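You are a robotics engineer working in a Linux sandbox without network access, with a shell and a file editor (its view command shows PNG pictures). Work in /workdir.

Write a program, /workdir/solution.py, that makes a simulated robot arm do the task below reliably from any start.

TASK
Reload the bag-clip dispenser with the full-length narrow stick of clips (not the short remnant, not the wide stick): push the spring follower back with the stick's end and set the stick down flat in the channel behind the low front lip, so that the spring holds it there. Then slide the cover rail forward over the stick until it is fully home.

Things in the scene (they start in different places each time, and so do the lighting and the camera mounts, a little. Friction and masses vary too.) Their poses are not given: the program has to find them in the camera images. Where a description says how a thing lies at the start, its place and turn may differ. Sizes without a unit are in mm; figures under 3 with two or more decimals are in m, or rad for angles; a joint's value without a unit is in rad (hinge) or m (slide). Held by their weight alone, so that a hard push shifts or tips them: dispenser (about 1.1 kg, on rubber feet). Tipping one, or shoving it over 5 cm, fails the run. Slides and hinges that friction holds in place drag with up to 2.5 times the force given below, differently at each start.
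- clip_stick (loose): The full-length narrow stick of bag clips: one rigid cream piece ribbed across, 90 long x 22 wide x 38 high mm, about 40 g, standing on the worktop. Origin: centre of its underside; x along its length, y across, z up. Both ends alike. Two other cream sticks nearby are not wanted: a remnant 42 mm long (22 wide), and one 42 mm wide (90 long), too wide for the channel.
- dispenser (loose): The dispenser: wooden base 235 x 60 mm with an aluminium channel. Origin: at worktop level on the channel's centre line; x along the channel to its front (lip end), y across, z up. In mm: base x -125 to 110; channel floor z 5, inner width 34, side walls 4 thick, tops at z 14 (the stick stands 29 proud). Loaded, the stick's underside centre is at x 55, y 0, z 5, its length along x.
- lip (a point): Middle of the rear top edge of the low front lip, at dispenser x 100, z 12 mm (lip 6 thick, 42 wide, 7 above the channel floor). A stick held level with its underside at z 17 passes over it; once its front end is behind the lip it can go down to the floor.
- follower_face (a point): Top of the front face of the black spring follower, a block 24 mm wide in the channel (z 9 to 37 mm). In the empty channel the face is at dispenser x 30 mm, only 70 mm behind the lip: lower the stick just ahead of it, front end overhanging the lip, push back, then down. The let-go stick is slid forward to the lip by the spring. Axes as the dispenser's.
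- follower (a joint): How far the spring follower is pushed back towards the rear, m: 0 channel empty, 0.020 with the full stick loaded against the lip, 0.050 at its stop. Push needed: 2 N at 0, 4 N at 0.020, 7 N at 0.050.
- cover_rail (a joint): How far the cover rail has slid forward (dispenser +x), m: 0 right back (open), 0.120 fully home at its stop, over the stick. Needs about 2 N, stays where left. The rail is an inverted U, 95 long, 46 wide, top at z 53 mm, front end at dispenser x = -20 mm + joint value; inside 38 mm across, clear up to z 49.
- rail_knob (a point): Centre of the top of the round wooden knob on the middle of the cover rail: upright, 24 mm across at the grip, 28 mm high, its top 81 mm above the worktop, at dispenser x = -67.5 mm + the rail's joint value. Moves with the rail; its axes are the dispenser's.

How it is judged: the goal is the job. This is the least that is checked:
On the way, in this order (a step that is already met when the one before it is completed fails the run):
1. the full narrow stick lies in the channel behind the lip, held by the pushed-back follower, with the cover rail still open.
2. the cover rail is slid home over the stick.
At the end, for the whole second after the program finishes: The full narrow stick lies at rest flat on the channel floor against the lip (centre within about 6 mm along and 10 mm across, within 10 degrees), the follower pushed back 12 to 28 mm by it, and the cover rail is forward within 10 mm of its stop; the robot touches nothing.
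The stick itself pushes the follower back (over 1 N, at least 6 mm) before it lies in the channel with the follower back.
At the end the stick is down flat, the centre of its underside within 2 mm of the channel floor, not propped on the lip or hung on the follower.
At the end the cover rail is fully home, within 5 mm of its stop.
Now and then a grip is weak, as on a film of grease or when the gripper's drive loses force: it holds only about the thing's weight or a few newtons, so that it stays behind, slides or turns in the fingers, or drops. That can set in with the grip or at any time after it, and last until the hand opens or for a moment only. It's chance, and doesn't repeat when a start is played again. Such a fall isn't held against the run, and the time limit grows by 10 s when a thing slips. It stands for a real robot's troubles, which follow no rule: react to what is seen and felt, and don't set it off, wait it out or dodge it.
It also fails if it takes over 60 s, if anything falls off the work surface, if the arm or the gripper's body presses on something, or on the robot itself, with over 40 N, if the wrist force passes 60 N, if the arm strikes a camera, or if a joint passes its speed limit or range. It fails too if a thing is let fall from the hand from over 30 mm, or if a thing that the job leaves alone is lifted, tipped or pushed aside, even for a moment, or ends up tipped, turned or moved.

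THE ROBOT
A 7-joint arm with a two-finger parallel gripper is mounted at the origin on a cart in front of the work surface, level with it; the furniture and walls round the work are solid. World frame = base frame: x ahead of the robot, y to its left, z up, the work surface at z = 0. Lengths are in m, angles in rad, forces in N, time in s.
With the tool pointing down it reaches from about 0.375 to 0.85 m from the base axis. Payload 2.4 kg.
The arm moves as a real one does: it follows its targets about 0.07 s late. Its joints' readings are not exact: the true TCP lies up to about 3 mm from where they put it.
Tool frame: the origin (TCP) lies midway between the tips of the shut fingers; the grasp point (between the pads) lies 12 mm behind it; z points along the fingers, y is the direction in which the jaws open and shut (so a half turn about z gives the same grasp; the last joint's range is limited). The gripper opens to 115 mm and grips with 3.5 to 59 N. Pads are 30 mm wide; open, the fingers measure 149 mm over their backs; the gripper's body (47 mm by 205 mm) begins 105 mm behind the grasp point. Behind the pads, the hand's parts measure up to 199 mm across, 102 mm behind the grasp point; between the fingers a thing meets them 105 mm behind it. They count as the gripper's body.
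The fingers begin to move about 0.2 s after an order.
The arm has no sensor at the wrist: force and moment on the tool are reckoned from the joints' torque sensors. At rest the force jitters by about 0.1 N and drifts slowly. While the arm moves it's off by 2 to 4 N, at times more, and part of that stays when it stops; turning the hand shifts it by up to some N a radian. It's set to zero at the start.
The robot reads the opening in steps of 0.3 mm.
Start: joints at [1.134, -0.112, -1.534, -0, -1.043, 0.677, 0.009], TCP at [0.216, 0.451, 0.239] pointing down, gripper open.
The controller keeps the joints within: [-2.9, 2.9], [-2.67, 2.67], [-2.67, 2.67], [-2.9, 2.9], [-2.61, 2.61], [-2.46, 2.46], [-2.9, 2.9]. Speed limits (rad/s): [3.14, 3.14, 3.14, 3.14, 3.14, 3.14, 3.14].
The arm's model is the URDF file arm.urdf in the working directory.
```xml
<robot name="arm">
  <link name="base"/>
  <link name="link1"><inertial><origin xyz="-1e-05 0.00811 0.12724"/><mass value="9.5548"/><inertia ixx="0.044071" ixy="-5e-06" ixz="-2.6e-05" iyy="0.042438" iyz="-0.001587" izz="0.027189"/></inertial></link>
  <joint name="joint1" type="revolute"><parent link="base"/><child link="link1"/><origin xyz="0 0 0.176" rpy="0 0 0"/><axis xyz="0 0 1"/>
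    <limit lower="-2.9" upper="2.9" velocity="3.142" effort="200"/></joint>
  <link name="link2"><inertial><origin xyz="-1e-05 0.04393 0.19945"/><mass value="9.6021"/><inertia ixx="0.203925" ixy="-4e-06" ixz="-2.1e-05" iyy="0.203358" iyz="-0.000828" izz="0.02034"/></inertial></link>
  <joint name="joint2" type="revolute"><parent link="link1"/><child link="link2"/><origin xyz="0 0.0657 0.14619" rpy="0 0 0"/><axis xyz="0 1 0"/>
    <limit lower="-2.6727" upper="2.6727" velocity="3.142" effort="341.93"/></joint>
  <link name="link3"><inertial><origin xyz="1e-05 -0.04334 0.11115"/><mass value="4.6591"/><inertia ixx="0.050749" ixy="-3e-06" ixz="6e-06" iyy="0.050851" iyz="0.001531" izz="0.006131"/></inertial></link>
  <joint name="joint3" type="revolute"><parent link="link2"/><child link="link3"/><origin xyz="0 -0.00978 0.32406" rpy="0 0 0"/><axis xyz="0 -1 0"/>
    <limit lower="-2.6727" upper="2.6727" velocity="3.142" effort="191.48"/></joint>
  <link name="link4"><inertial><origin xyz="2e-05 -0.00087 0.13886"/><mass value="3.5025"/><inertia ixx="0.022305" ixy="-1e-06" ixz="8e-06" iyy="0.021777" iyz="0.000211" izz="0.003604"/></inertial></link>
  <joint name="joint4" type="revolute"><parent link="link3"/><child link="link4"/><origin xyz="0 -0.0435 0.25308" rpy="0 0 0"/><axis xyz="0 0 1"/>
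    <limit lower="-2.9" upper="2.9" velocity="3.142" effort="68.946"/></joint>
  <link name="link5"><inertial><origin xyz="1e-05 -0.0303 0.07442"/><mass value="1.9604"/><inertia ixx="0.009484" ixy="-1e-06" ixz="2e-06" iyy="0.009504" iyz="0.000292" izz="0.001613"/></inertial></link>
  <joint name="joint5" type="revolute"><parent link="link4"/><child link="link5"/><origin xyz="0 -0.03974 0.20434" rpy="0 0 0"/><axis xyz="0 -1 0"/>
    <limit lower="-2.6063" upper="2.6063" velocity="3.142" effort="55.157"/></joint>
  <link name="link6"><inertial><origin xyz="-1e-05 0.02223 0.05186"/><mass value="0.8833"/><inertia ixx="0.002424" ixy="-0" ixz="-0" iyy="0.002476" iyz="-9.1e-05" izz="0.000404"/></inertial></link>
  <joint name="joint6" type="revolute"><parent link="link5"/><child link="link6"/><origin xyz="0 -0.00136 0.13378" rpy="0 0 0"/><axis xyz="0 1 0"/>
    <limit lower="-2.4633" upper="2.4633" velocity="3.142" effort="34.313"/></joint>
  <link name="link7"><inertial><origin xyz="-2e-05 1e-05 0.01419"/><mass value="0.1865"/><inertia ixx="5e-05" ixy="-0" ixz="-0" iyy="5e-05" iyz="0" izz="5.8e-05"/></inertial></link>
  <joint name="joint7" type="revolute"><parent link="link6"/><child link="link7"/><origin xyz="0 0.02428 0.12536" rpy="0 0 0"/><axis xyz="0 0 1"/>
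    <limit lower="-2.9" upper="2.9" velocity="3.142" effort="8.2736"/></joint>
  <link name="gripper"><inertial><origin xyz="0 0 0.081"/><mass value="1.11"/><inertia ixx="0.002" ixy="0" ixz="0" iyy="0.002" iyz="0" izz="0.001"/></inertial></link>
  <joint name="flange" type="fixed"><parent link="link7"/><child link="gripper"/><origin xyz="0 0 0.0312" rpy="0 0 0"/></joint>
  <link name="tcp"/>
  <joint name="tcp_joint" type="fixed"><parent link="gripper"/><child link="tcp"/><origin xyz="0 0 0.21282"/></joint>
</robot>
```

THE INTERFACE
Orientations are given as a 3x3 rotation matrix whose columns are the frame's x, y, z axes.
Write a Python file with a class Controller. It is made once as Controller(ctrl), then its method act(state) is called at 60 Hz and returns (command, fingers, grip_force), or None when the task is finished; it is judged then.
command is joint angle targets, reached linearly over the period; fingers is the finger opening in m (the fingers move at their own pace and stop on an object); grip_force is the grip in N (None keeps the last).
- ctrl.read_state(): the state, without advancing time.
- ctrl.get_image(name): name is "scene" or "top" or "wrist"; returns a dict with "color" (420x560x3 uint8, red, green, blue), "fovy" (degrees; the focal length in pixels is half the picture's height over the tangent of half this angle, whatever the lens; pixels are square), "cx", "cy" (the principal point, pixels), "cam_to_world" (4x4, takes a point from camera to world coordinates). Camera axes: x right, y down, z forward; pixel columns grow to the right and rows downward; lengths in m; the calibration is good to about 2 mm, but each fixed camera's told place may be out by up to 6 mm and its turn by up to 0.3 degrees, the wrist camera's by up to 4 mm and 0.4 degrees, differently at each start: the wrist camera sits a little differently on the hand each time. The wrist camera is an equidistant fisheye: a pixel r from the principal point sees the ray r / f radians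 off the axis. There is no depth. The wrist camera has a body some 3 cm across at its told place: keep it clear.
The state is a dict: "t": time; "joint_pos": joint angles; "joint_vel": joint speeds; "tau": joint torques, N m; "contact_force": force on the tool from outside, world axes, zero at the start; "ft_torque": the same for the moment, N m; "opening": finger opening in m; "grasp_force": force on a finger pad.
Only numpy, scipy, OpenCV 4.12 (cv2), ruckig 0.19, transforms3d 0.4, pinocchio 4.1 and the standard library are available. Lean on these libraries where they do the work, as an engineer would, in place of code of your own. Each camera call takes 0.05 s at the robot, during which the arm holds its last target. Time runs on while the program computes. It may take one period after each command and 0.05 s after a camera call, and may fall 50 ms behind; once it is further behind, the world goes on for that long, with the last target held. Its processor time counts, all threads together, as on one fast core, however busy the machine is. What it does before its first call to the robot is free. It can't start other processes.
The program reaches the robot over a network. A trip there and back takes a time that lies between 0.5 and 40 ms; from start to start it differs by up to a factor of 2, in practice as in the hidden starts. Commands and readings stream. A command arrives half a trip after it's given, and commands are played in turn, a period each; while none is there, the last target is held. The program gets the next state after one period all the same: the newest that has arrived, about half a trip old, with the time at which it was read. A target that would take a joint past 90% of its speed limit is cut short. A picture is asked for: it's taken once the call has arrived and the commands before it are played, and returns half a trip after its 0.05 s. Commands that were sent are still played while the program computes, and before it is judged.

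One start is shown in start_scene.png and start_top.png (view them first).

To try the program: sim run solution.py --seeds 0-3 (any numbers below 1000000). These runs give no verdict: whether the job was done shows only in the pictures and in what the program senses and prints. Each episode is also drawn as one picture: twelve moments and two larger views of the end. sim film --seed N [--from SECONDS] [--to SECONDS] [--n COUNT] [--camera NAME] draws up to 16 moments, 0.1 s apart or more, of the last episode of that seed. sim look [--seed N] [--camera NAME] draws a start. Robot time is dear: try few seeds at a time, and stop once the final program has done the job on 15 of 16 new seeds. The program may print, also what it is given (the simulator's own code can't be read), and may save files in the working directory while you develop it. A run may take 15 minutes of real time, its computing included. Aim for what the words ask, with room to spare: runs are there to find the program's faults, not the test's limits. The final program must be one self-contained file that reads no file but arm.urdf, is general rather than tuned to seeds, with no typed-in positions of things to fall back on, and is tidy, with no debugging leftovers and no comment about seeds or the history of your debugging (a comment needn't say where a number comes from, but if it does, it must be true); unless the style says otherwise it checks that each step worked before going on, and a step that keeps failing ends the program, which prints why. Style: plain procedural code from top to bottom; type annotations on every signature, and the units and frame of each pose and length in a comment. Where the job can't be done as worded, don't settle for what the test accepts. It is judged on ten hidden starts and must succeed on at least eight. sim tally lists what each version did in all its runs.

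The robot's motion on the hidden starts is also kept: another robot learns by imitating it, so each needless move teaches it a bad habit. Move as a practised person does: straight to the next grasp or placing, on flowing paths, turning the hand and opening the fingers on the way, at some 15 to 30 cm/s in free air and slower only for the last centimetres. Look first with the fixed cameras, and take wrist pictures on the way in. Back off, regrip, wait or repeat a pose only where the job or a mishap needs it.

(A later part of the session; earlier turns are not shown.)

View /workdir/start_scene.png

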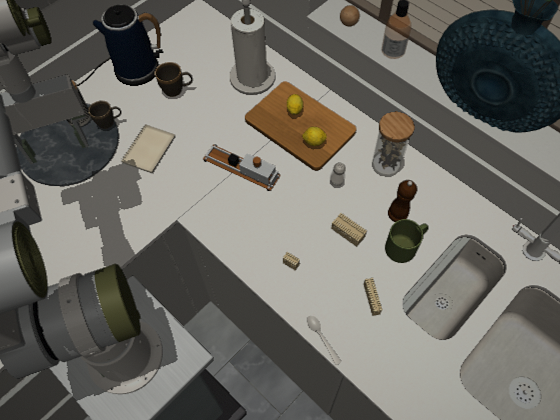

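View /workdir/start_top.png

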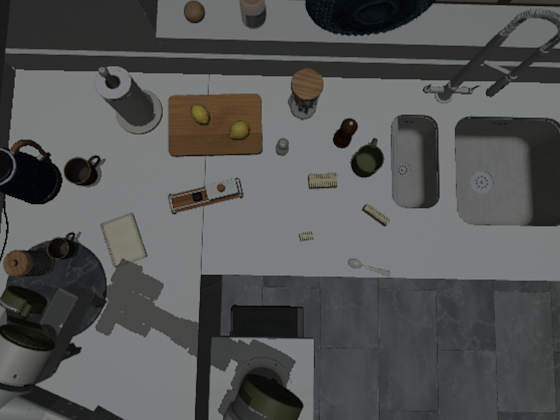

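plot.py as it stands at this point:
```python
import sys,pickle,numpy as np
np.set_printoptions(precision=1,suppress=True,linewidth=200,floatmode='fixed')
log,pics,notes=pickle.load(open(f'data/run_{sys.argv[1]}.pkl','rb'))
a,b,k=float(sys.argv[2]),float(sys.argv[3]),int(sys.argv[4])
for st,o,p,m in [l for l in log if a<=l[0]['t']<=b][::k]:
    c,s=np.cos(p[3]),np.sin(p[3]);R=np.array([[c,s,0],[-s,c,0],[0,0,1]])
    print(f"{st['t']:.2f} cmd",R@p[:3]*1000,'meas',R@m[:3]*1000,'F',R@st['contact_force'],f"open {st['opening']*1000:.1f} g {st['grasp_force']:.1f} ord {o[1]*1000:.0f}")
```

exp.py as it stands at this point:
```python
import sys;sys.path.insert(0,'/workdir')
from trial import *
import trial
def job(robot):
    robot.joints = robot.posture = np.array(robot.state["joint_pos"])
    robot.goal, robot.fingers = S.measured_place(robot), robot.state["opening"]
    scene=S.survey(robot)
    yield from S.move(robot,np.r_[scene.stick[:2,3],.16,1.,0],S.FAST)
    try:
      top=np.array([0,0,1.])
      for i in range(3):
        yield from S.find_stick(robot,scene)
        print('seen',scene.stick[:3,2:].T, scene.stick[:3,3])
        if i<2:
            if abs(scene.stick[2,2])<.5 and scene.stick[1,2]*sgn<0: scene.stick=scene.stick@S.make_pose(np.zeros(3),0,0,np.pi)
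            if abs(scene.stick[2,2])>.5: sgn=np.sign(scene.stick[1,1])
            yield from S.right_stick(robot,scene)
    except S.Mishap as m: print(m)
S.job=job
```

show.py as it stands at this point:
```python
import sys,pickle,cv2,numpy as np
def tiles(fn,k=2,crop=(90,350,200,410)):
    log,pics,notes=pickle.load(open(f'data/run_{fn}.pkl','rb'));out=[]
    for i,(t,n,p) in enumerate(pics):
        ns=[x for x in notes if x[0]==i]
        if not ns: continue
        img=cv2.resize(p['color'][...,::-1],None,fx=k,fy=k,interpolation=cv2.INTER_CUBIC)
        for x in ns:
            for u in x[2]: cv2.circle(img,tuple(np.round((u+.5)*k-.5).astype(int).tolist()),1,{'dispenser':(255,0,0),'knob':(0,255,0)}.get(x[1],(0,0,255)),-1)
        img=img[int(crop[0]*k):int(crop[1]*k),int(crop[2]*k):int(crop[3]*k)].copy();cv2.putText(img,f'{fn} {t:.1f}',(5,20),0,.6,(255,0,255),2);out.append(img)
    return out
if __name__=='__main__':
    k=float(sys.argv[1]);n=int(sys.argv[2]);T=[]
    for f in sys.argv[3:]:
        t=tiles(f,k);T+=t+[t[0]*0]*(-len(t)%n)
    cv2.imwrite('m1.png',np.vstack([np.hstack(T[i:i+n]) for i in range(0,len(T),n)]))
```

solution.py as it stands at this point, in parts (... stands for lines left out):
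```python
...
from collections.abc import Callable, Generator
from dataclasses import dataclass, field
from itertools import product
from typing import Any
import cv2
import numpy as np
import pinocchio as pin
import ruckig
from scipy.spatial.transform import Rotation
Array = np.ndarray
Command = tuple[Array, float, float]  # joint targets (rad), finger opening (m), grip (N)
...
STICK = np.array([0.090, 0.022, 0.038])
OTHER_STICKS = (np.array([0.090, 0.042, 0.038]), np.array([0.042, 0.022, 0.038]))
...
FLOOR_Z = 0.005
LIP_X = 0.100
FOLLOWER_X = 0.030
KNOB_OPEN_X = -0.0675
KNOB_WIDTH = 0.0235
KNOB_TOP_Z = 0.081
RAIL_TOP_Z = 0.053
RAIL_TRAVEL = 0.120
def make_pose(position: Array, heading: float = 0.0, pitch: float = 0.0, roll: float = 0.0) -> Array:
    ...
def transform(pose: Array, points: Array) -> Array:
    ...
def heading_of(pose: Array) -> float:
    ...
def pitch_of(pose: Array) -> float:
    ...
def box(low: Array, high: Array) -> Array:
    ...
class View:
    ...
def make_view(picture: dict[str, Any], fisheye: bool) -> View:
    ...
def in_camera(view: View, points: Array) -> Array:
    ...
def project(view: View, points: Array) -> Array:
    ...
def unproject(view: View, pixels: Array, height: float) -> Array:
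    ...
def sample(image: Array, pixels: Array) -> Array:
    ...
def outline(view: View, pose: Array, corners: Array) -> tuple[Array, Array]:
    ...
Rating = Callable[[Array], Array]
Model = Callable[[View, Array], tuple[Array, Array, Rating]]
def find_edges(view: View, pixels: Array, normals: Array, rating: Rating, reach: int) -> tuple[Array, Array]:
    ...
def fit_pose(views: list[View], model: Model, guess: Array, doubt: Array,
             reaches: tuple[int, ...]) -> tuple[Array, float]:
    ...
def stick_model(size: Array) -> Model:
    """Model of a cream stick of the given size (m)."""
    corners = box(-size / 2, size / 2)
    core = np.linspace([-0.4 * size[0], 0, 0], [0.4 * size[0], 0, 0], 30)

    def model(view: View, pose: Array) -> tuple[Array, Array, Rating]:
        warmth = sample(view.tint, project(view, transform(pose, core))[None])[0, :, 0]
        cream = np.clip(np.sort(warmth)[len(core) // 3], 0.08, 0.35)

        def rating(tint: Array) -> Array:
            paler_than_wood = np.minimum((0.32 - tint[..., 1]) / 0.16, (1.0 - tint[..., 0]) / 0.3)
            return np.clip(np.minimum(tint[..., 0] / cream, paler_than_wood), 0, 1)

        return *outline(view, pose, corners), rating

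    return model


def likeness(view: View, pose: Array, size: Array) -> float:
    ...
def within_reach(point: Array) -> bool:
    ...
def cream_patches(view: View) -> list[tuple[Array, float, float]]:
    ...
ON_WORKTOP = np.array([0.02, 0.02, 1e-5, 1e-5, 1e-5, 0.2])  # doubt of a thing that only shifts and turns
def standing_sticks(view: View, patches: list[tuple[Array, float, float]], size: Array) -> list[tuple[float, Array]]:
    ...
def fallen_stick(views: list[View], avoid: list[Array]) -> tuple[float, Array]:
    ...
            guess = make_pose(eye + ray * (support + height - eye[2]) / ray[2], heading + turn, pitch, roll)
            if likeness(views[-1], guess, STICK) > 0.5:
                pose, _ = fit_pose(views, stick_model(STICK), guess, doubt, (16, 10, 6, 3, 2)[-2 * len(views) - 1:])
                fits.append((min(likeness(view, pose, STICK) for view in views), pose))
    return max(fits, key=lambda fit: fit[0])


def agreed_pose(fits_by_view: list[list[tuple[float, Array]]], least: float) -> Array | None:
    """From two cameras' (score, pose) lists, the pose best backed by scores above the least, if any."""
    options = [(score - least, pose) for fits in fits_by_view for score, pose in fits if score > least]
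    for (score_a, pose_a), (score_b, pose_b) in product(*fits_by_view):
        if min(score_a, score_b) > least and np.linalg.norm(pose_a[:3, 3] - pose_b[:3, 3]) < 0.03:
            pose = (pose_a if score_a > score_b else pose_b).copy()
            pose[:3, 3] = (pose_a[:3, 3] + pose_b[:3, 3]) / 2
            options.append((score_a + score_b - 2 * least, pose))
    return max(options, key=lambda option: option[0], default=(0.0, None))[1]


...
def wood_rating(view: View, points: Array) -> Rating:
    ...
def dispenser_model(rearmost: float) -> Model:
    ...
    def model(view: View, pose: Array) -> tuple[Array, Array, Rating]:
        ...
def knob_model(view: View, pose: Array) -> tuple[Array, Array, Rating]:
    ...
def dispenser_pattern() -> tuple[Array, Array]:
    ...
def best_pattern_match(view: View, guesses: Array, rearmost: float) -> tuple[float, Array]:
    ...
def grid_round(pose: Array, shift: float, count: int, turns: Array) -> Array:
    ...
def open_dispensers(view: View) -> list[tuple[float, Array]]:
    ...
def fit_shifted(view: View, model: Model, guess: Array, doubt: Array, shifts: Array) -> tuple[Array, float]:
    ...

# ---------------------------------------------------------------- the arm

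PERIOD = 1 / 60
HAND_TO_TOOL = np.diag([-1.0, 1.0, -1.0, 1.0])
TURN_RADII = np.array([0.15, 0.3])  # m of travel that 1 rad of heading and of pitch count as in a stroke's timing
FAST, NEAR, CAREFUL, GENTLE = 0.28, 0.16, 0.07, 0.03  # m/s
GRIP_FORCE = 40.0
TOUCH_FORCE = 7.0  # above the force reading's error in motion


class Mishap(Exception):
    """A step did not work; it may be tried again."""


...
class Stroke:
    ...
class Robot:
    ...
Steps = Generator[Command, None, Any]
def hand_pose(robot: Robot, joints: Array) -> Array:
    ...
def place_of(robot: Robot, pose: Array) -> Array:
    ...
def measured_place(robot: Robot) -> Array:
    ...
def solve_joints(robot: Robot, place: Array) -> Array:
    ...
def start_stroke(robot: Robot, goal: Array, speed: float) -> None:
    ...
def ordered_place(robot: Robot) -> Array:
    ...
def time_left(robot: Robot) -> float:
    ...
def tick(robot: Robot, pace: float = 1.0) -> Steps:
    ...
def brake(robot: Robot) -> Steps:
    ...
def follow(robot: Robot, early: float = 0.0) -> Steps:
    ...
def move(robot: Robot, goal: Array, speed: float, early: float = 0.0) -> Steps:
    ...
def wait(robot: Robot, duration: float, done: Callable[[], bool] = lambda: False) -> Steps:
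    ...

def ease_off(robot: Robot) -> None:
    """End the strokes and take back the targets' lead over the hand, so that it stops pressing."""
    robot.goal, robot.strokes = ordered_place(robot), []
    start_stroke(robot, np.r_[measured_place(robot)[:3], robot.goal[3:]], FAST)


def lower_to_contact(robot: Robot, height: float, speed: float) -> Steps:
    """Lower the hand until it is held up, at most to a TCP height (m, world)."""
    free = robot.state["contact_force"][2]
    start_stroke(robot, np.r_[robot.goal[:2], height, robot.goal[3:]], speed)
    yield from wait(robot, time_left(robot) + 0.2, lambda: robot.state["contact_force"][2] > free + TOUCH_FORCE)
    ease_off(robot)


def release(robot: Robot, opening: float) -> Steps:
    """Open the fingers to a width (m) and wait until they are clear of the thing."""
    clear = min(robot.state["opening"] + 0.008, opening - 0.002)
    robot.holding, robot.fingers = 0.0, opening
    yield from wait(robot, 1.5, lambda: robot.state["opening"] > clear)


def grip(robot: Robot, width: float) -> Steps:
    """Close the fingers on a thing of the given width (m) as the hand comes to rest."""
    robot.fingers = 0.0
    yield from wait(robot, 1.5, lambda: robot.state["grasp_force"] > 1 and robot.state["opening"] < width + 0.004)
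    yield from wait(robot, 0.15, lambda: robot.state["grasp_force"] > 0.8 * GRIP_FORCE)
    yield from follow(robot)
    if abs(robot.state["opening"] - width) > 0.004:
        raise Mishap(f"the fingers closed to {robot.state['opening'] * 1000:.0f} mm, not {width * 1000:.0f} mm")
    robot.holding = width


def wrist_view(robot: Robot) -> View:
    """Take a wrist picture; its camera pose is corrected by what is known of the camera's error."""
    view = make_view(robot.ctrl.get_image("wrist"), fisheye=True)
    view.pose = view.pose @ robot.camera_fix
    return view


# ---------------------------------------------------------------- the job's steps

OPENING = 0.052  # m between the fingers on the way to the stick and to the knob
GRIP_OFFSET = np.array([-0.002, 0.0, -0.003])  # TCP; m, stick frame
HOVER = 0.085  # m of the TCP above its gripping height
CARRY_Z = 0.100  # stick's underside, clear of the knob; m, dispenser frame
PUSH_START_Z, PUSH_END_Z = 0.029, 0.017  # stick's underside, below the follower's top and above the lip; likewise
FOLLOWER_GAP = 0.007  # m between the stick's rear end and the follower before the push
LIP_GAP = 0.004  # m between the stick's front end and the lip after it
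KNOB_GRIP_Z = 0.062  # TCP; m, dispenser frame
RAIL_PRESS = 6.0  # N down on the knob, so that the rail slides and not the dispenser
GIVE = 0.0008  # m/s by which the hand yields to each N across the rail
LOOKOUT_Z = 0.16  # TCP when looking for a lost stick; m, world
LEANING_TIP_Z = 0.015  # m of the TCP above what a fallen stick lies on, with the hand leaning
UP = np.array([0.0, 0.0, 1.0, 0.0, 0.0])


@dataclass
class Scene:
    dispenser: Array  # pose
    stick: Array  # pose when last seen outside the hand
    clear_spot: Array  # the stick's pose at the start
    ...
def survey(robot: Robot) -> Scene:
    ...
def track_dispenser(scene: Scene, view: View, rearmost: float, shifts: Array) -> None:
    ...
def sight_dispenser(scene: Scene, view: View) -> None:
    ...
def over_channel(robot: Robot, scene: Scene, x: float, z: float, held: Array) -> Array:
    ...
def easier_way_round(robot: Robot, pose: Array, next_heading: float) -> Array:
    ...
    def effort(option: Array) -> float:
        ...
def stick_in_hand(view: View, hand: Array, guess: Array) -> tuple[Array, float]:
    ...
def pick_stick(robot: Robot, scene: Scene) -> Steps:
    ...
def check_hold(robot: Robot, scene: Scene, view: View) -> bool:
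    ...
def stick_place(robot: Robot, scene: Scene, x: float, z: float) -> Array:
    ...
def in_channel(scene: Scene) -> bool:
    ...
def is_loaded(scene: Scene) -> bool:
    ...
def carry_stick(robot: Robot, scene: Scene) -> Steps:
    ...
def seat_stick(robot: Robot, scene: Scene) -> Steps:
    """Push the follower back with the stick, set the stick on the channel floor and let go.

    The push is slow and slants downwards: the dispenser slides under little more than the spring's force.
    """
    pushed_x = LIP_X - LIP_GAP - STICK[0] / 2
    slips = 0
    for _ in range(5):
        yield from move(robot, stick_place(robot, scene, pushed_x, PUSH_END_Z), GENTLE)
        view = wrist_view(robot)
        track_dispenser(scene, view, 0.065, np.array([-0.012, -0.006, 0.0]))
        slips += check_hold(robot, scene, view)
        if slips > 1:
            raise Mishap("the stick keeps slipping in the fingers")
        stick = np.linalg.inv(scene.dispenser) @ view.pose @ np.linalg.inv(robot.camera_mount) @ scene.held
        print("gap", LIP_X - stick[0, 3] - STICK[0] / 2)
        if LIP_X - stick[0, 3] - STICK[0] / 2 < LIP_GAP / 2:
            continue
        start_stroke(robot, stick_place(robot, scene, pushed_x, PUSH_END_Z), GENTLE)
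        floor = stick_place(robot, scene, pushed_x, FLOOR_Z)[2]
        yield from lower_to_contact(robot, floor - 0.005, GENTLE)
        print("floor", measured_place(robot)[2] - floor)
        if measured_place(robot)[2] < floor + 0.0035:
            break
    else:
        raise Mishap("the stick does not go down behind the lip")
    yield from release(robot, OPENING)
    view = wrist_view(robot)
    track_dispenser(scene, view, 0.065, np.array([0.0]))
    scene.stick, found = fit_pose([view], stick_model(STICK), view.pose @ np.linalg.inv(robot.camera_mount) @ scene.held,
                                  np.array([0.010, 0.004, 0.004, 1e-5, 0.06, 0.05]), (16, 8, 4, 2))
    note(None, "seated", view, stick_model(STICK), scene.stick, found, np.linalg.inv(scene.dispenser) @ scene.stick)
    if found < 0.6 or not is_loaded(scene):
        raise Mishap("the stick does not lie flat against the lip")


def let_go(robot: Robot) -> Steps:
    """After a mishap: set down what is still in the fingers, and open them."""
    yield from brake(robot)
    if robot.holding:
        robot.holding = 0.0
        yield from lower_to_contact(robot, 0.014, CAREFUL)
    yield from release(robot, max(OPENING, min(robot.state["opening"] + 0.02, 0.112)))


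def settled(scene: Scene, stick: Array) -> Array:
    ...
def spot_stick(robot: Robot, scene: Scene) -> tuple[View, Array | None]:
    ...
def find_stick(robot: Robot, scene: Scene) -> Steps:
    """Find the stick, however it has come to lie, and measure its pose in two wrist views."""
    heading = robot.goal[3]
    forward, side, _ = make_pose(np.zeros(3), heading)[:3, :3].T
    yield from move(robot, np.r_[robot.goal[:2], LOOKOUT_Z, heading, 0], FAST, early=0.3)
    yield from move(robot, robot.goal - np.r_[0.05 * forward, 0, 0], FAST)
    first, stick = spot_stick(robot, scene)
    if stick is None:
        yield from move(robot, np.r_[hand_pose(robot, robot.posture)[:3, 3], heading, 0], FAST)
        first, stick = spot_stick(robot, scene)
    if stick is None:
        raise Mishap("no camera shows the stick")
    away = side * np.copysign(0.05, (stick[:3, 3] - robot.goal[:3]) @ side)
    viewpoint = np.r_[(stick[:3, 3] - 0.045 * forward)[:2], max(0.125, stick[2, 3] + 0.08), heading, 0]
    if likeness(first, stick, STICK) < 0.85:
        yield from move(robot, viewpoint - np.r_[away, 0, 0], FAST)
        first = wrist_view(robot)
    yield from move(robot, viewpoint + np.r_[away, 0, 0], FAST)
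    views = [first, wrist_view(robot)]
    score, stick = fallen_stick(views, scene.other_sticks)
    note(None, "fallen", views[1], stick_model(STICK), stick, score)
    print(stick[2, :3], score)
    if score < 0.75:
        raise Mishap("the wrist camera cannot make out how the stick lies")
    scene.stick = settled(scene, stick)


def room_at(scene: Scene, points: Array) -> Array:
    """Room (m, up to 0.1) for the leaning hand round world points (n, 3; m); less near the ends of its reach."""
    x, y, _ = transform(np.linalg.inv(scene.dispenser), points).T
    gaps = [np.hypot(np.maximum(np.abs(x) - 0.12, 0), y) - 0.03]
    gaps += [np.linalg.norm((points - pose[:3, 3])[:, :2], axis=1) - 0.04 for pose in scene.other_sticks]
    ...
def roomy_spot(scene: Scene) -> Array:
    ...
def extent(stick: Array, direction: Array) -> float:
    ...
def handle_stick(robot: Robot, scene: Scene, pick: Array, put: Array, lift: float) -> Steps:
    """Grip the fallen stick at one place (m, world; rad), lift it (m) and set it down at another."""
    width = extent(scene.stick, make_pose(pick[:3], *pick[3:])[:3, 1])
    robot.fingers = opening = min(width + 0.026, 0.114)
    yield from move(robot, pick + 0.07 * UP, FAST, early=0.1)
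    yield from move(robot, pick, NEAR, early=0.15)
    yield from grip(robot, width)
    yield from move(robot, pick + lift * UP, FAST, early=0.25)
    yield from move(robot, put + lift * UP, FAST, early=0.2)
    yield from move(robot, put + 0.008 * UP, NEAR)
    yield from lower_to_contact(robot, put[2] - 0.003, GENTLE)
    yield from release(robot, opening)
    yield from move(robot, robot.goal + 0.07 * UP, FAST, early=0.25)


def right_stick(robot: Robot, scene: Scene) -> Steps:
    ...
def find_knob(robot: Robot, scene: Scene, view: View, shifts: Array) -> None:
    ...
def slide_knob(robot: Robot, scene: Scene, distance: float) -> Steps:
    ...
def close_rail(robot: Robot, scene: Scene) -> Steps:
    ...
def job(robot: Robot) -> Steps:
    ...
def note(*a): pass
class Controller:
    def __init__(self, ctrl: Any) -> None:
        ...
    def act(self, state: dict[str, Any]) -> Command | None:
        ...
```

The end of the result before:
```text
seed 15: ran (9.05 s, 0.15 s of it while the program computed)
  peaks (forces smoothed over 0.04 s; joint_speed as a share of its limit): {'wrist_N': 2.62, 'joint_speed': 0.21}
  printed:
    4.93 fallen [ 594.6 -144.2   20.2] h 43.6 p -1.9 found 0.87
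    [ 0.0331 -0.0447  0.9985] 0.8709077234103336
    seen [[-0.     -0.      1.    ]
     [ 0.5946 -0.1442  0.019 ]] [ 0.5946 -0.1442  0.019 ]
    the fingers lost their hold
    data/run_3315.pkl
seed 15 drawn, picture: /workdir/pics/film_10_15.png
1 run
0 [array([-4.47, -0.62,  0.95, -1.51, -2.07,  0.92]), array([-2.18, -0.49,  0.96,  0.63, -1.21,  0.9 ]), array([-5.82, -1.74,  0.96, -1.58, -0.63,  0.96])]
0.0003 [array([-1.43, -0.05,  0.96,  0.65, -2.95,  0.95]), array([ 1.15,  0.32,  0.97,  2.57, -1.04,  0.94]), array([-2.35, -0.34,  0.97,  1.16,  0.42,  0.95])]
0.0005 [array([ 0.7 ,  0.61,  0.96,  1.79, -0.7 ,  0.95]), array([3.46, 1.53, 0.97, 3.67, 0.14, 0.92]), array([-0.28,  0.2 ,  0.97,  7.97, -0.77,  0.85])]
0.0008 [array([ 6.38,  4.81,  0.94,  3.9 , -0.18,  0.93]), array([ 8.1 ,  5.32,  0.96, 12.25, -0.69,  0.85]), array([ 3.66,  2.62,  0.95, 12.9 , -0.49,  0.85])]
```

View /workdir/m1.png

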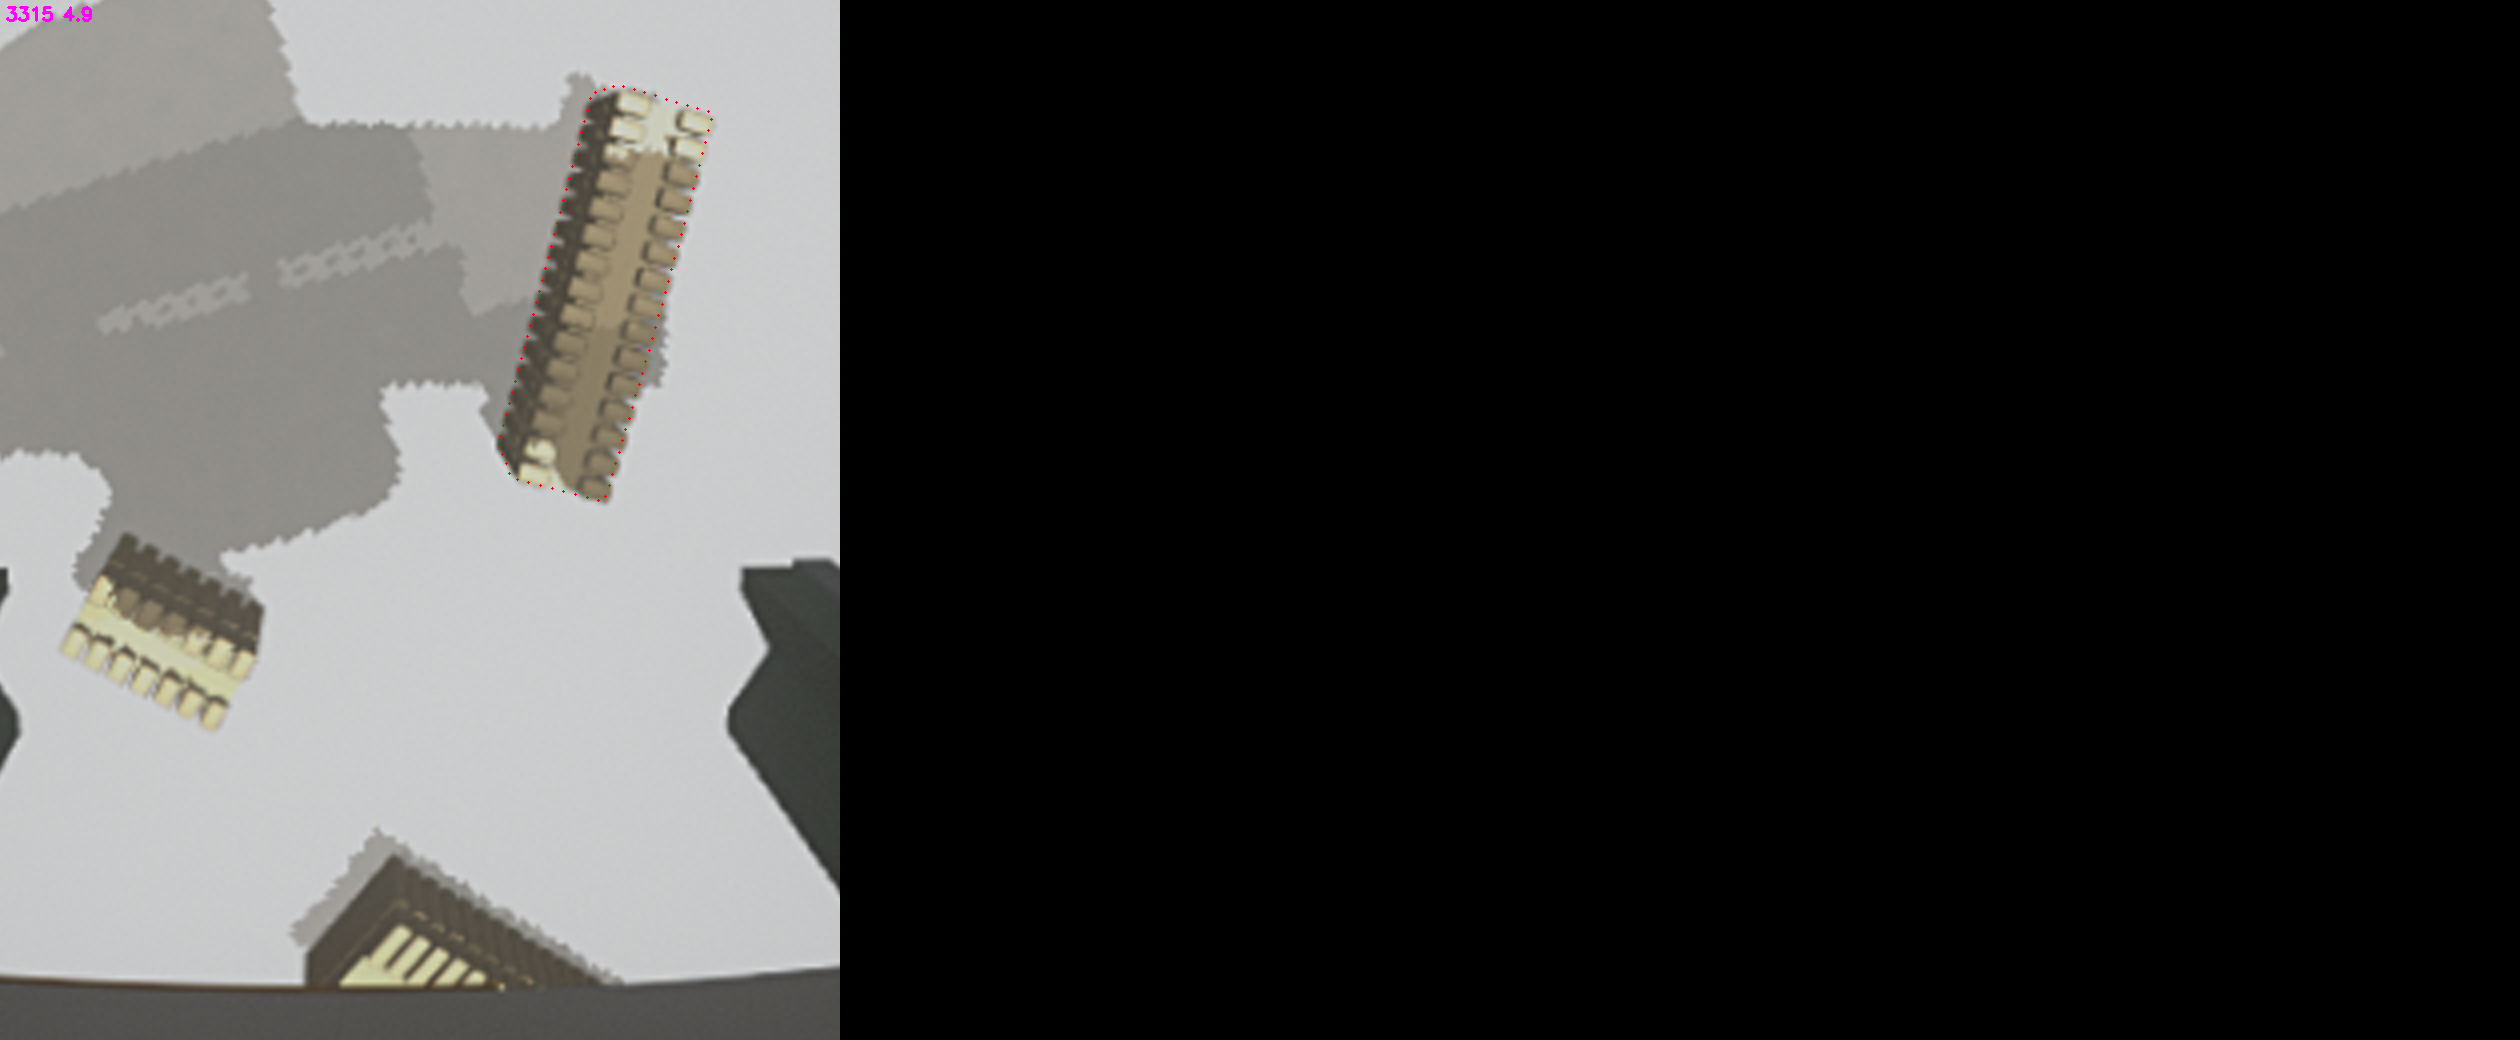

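```bash
cd /workdir; python plot.py 3315 6.4 9 3; sim film --seed 15 --from 6.6 --to 8 --n 8 --camera wrist
```

```text
6.41 cmd [ 331.6 -514.3   28.7] meas [ 331.2 -513.4   43.1] F [-0.1 -0.2  0.0] open 47.9 g 0.0 ord 48
6.46 cmd [ 331.6 -514.3   23.3] meas [ 331.1 -513.1   34.8] F [-0.6  0.0  0.6] open 47.9 g 0.0 ord 48
6.51 cmd [ 331.6 -514.3   19.5] meas [ 331.1 -513.0   27.7] F [-1.0 -0.4  0.1] open 47.9 g 0.0 ord 48
6.56 cmd [ 331.6 -514.3   17.3] meas [ 330.9 -512.9   21.9] F [ 0.3 -0.2 -0.1] open 47.9 g 0.0 ord 0
6.61 cmd [ 331.6 -514.3   16.3] meas [ 330.8 -512.7   17.8] F [-0.3  0.2  0.9] open 47.9 g 0.0 ord 0
6.66 cmd [ 331.6 -514.3   16.0] meas [ 330.8 -512.7   15.6] F [-0.9  0.9  0.0] open 47.9 g 0.0 ord 0
6.71 cmd [ 331.6 -514.3   16.0] meas [ 331.2 -513.3   15.2] F [-0.5  0.3  0.6] open 47.9 g 0.0 ord 0
6.76 cmd [ 331.6 -514.3   16.0] meas [ 331.7 -514.1   15.7] F [0.0 0.1 1.1] open 47.9 g 0.0 ord 0
6.81 cmd [ 331.6 -514.3   16.0] meas [ 332.1 -514.6   16.0] F [0.2 0.3 1.2] open 47.2 g 0.0 ord 0
6.86 cmd [ 331.6 -514.3   16.0] meas [ 331.8 -514.2   15.6] F [-0.1  0.6  0.8] open 43.1 g 0.0 ord 0
6.91 cmd [ 331.6 -514.3   16.0] meas [ 331.5 -513.9   15.3] F [-0.6  0.6  1.4] open 37.6 g 0.0 ord 0
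6.96 cmd [ 331.6 -514.3   16.0] meas [ 331.8 -514.3   15.6] F [-0.2 -0.1  1.2] open 31.5 g 0.0 ord 0
7.01 cmd [ 331.6 -514.3   16.0] meas [ 332.0 -514.6   15.9] F [-0.2 -0.8  1.6] open 25.3 g 0.0 ord 0
7.06 cmd [ 331.6 -514.3   16.0] meas [ 332.0 -514.5   15.9] F [ 0.0 -0.7  1.3] open 21.9 g 40.0 ord 0
7.11 cmd [ 331.6 -514.3   16.4] meas [ 331.9 -514.5   15.9] F [-0.1 -0.8  3.8] open 21.9 g 40.0 ord 0
7.16 cmd [ 331.6 -514.3   17.6] meas [ 331.9 -514.5   15.9] F [-0.3 -1.0  3.0] open 21.9 g 40.0 ord 0
7.21 cmd [ 331.6 -514.3   20.1] meas [ 331.9 -514.5   15.9] F [-0.2 -0.9  3.0] open 21.9 g 40.0 ord 0
7.26 cmd [ 331.6 -514.3   24.4] meas [ 331.9 -514.5   15.9] F [-0.1 -1.1  2.5] open 21.9 g 16.9 ord 0
7.31 cmd [ 331.6 -514.3   30.8] meas [ 331.8 -514.1   16.0] F [ 0.0 -1.4 -0.2] open 21.9 g 3.0 ord 0
7.36 cmd [ 331.6 -514.3   38.9] meas [ 330.3 -511.9   17.9] F [-0.2  0.1 -1.3] open 21.9 g 1.3 ord 0
7.41 cmd [ 331.6 -514.3   48.4] meas [ 329.1 -510.0   23.4] F [-0.6  1.1 -2.4] open 21.9 g 1.2 ord 0
7.46 cmd [ 331.6 -514.3   58.7] meas [ 329.5 -510.6   32.5] F [-1.2 -0.1 -0.5] open 21.9 g 1.2 ord 0
7.51 cmd [ 331.6 -514.3   69.4] meas [ 330.8 -512.6   44.3] F [-0.0  1.0  0.0] open 18.5 g 0.0 ord 0
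7.56 cmd [ 331.6 -514.3   78.3] meas [ 331.9 -514.4   56.9] F [0.4 1.0 0.4] open 7.2 g 0.0 ord 0
7.61 cmd [ 331.6 -514.3   84.6] meas [ 332.5 -515.3   69.3] F [-0.1 -0.2  0.5] open 2.4 g 0.0 ord 0
7.66 cmd [ 331.6 -514.3   88.3] meas [ 333.1 -516.2   80.2] F [-0.6  1.1  1.6] open 1.0 g 0.0 ord 0
7.71 cmd [ 331.6 -514.3   89.8] meas [ 333.7 -517.2   88.2] F [-1.0 -0.6  2.0] open 0.3 g 0.0 ord 0
picture: /workdir/pics/part_1_15.png
```

```bash
cd /workdir; python - <<'E'
def rep(a,b):
    global s
    assert s.count(a)==1,a
    s=s.replace(a,b)
s=open('p1.py').read()
rep("    corners = box(-size / 2, size / 2)\n","    corners = box(0.0003 - size / 2, size / 2 - 0.0003)  # its rounded ribs look slightly smaller\n")
rep('''def agreed_pose(''','''def face_picture(view: View, stick: Array, along: Array, across: Array, axis: int) -> Array:
    """Log brightness (across, along) on the stick's face that is square to its axis 1 or 2 and faces the camera.

    along, across: where to sample it (m from the face's centre).
    """
    points = np.zeros((len(across), len(along), 3))
    points[..., 0], points[..., 3 - axis] = along, across[:, None]
    points[..., axis] = np.copysign(STICK[axis] / 2, (view.pose[:3, 3] - stick[:3, 3]) @ stick[:3, axis])
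    return np.log(sample(view.grey, project(view, transform(stick, points))) + 4.0)


def top_side_vote(view: View, stick: Array) -> float:
    """Positive if the pose's z points to the stick's top, negative if to its underside.

    A groove runs along each side, a third of the way down from the top.
    """
    along = np.linspace(-0.04, 0.04, 120)
    if abs(stick[2, 2]) > 0.75:
        return 1.0
    heights = np.arange(-0.011, 0.0111, 0.0005)
    shade = face_picture(view, stick, along, heights, 1).mean(axis=1)
    groove = np.minimum(shade[:-8], shade[8:]) - shade[4:-4]
    return float(groove[heights[4:-4] > 0.003].max() - groove[heights[4:-4] < -0.003].max())


def agreed_pose(''')
open('p1.py','w').write(s)

s=open('p2.py').read()
a=s.index("def grip(");b=s.index("def wrist_view")
s=s[:a]+'''def grip(robot: Robot, width: float) -> Steps:
    """Close the fingers on a thing of the given width (m) as the hand comes to rest; again if they feel weak."""
    for _ in range(3):
        robot.fingers = 0.0
        yield from wait(robot, 1.2, lambda: robot.state["grasp_force"] > 0.5 and robot.state["opening"] < width + 0.004)
        yield from wait(robot, 0.15, lambda: robot.state["grasp_force"] > 0.8 * GRIP_FORCE)
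        yield from follow(robot)
        if abs(robot.state["opening"] - width) > 0.004:
            raise Mishap(f"the fingers closed to {robot.state['opening'] * 1000:.0f} mm, not {width * 1000:.0f} mm")
        if robot.state["grasp_force"] > 0.5 * GRIP_FORCE:
            robot.holding = width
            return
        yield from release(robot, width + 0.02)
    raise Mishap("the grip stays weak")


'''+s[b:]
a=s.index("def lower_to_contact");b=s.index("def release")
s=s[:a]+'''def lower_to_contact(robot: Robot, height: float, speed: float) -> Steps:
    """Lower the hand until it is held up, which is expected at or above a TCP height (m, world)."""
    free = robot.state["contact_force"][2]

    def held_up() -> bool:
        return robot.state["contact_force"][2] > free + TOUCH_FORCE

    start_stroke(robot, np.r_[robot.goal[:2], height - 0.001, robot.goal[3:]], speed)
    yield from wait(robot, time_left(robot) - 0.1, held_up)
    start_stroke(robot, robot.goal - 0.005 * UP, 0.012)
    yield from wait(robot, time_left(robot) + 0.1, held_up)
    ease_off(robot)


'''+s[b:]
rep("GRIP_FORCE = 40.0\n","UP = np.array([0.0, 0.0, 1.0, 0.0, 0.0])  # direction of a change of place\nGRIP_FORCE = 40.0\n")
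open('p2.py','w').write(s)

s=open('p3.py').read()
rep("UP = np.array([0.0, 0.0, 1.0, 0.0, 0.0])\n","")
rep("floor - 0.005, GENTLE","floor, GENTLE");rep("put[2] - 0.003, GENTLE","put[2], GENTLE");rep("robot, 0.014, CAREFUL","robot, 0.016, CAREFUL")
rep('''    scene.stick = settled(scene, stick)


def room_at''','''    stick = settled(scene, stick)
    print("vote", [top_side_vote(view, stick) for view in views])
    if sum(top_side_vote(view, stick) for view in views) < 0:
        stick = stick @ make_pose(np.zeros(3), roll=np.pi)
    scene.stick = stick


def room_at''')
open('p3.py','w').write(s)
s=open('exp.py').read()
s=s[:s.index("    try:")]+'''    for i in range(6):
      try:
        yield from S.find_stick(robot,scene)
        print('seen',scene.stick[:3,2:].T)
        if abs(scene.stick[2,2])<.5:
            side=True;scene.stick=scene.stick@S.make_pose(np.zeros(3),0,0,np.pi)
        elif i>0 and side: break
        else: side=False
        yield from S.right_stick(robot,scene)
      except S.Mishap as m:
        print(m);side=False; yield from S.let_go(robot)
S.job=job
'''
open('exp.py','w').write(s)
E
cat p1.py p2.py p3.py > solution.py; sim run exp.py --seeds 13 | tee out.txt; python show.py 3 3 $(grep -o 'run_[0-9]*' out.txt | cut -c5-)
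```

View /workdir/m1.png

```text
seed 13: ran (26.37 s, 0.23 s of it while the program computed)
  peaks (forces smoothed over 0.04 s; joint_speed as a share of its limit): {'wrist_N': 8.31, 'joint_speed': 0.38}
  printed:
    4.66 fallen [ 489.  -119.1   18.8] h 147.4 p 0.4 found 0.96
    [-0.007  -0.0029  1.    ] 0.9560243536500914
    vote [1.0, 1.0]
    seen [[ 0.     -0.      1.    ]
     [ 0.489  -0.1191  0.019 ]]
    14.68 fallen [ 491.5 -119.2   12.3] h 147.1 p 1.2 found 0.96
    [-0.0216  0.9997  0.0104] 0.9636965897091239
    vote [0.03906261838612046, 0.051252142192968364]
    seen [[ 0.5436  0.8393 -0.    ]
     [ 0.4915 -0.1192  0.011 ]]
    24.90 fallen [ 493.6 -120.1   20.2] h 146.5 p 1.0 found 0.96
    [-0.0166 -0.0009  0.9999] 0.9569853199951476
    vote [1.0, 1.0]
    seen [[ 0.     -0.      1.    ]
     [ 0.4936 -0.1201  0.019 ]]
    data/run_5084.pkl
seed 13 drawn, picture: /workdir/pics/film_11_13.png
1 run
```

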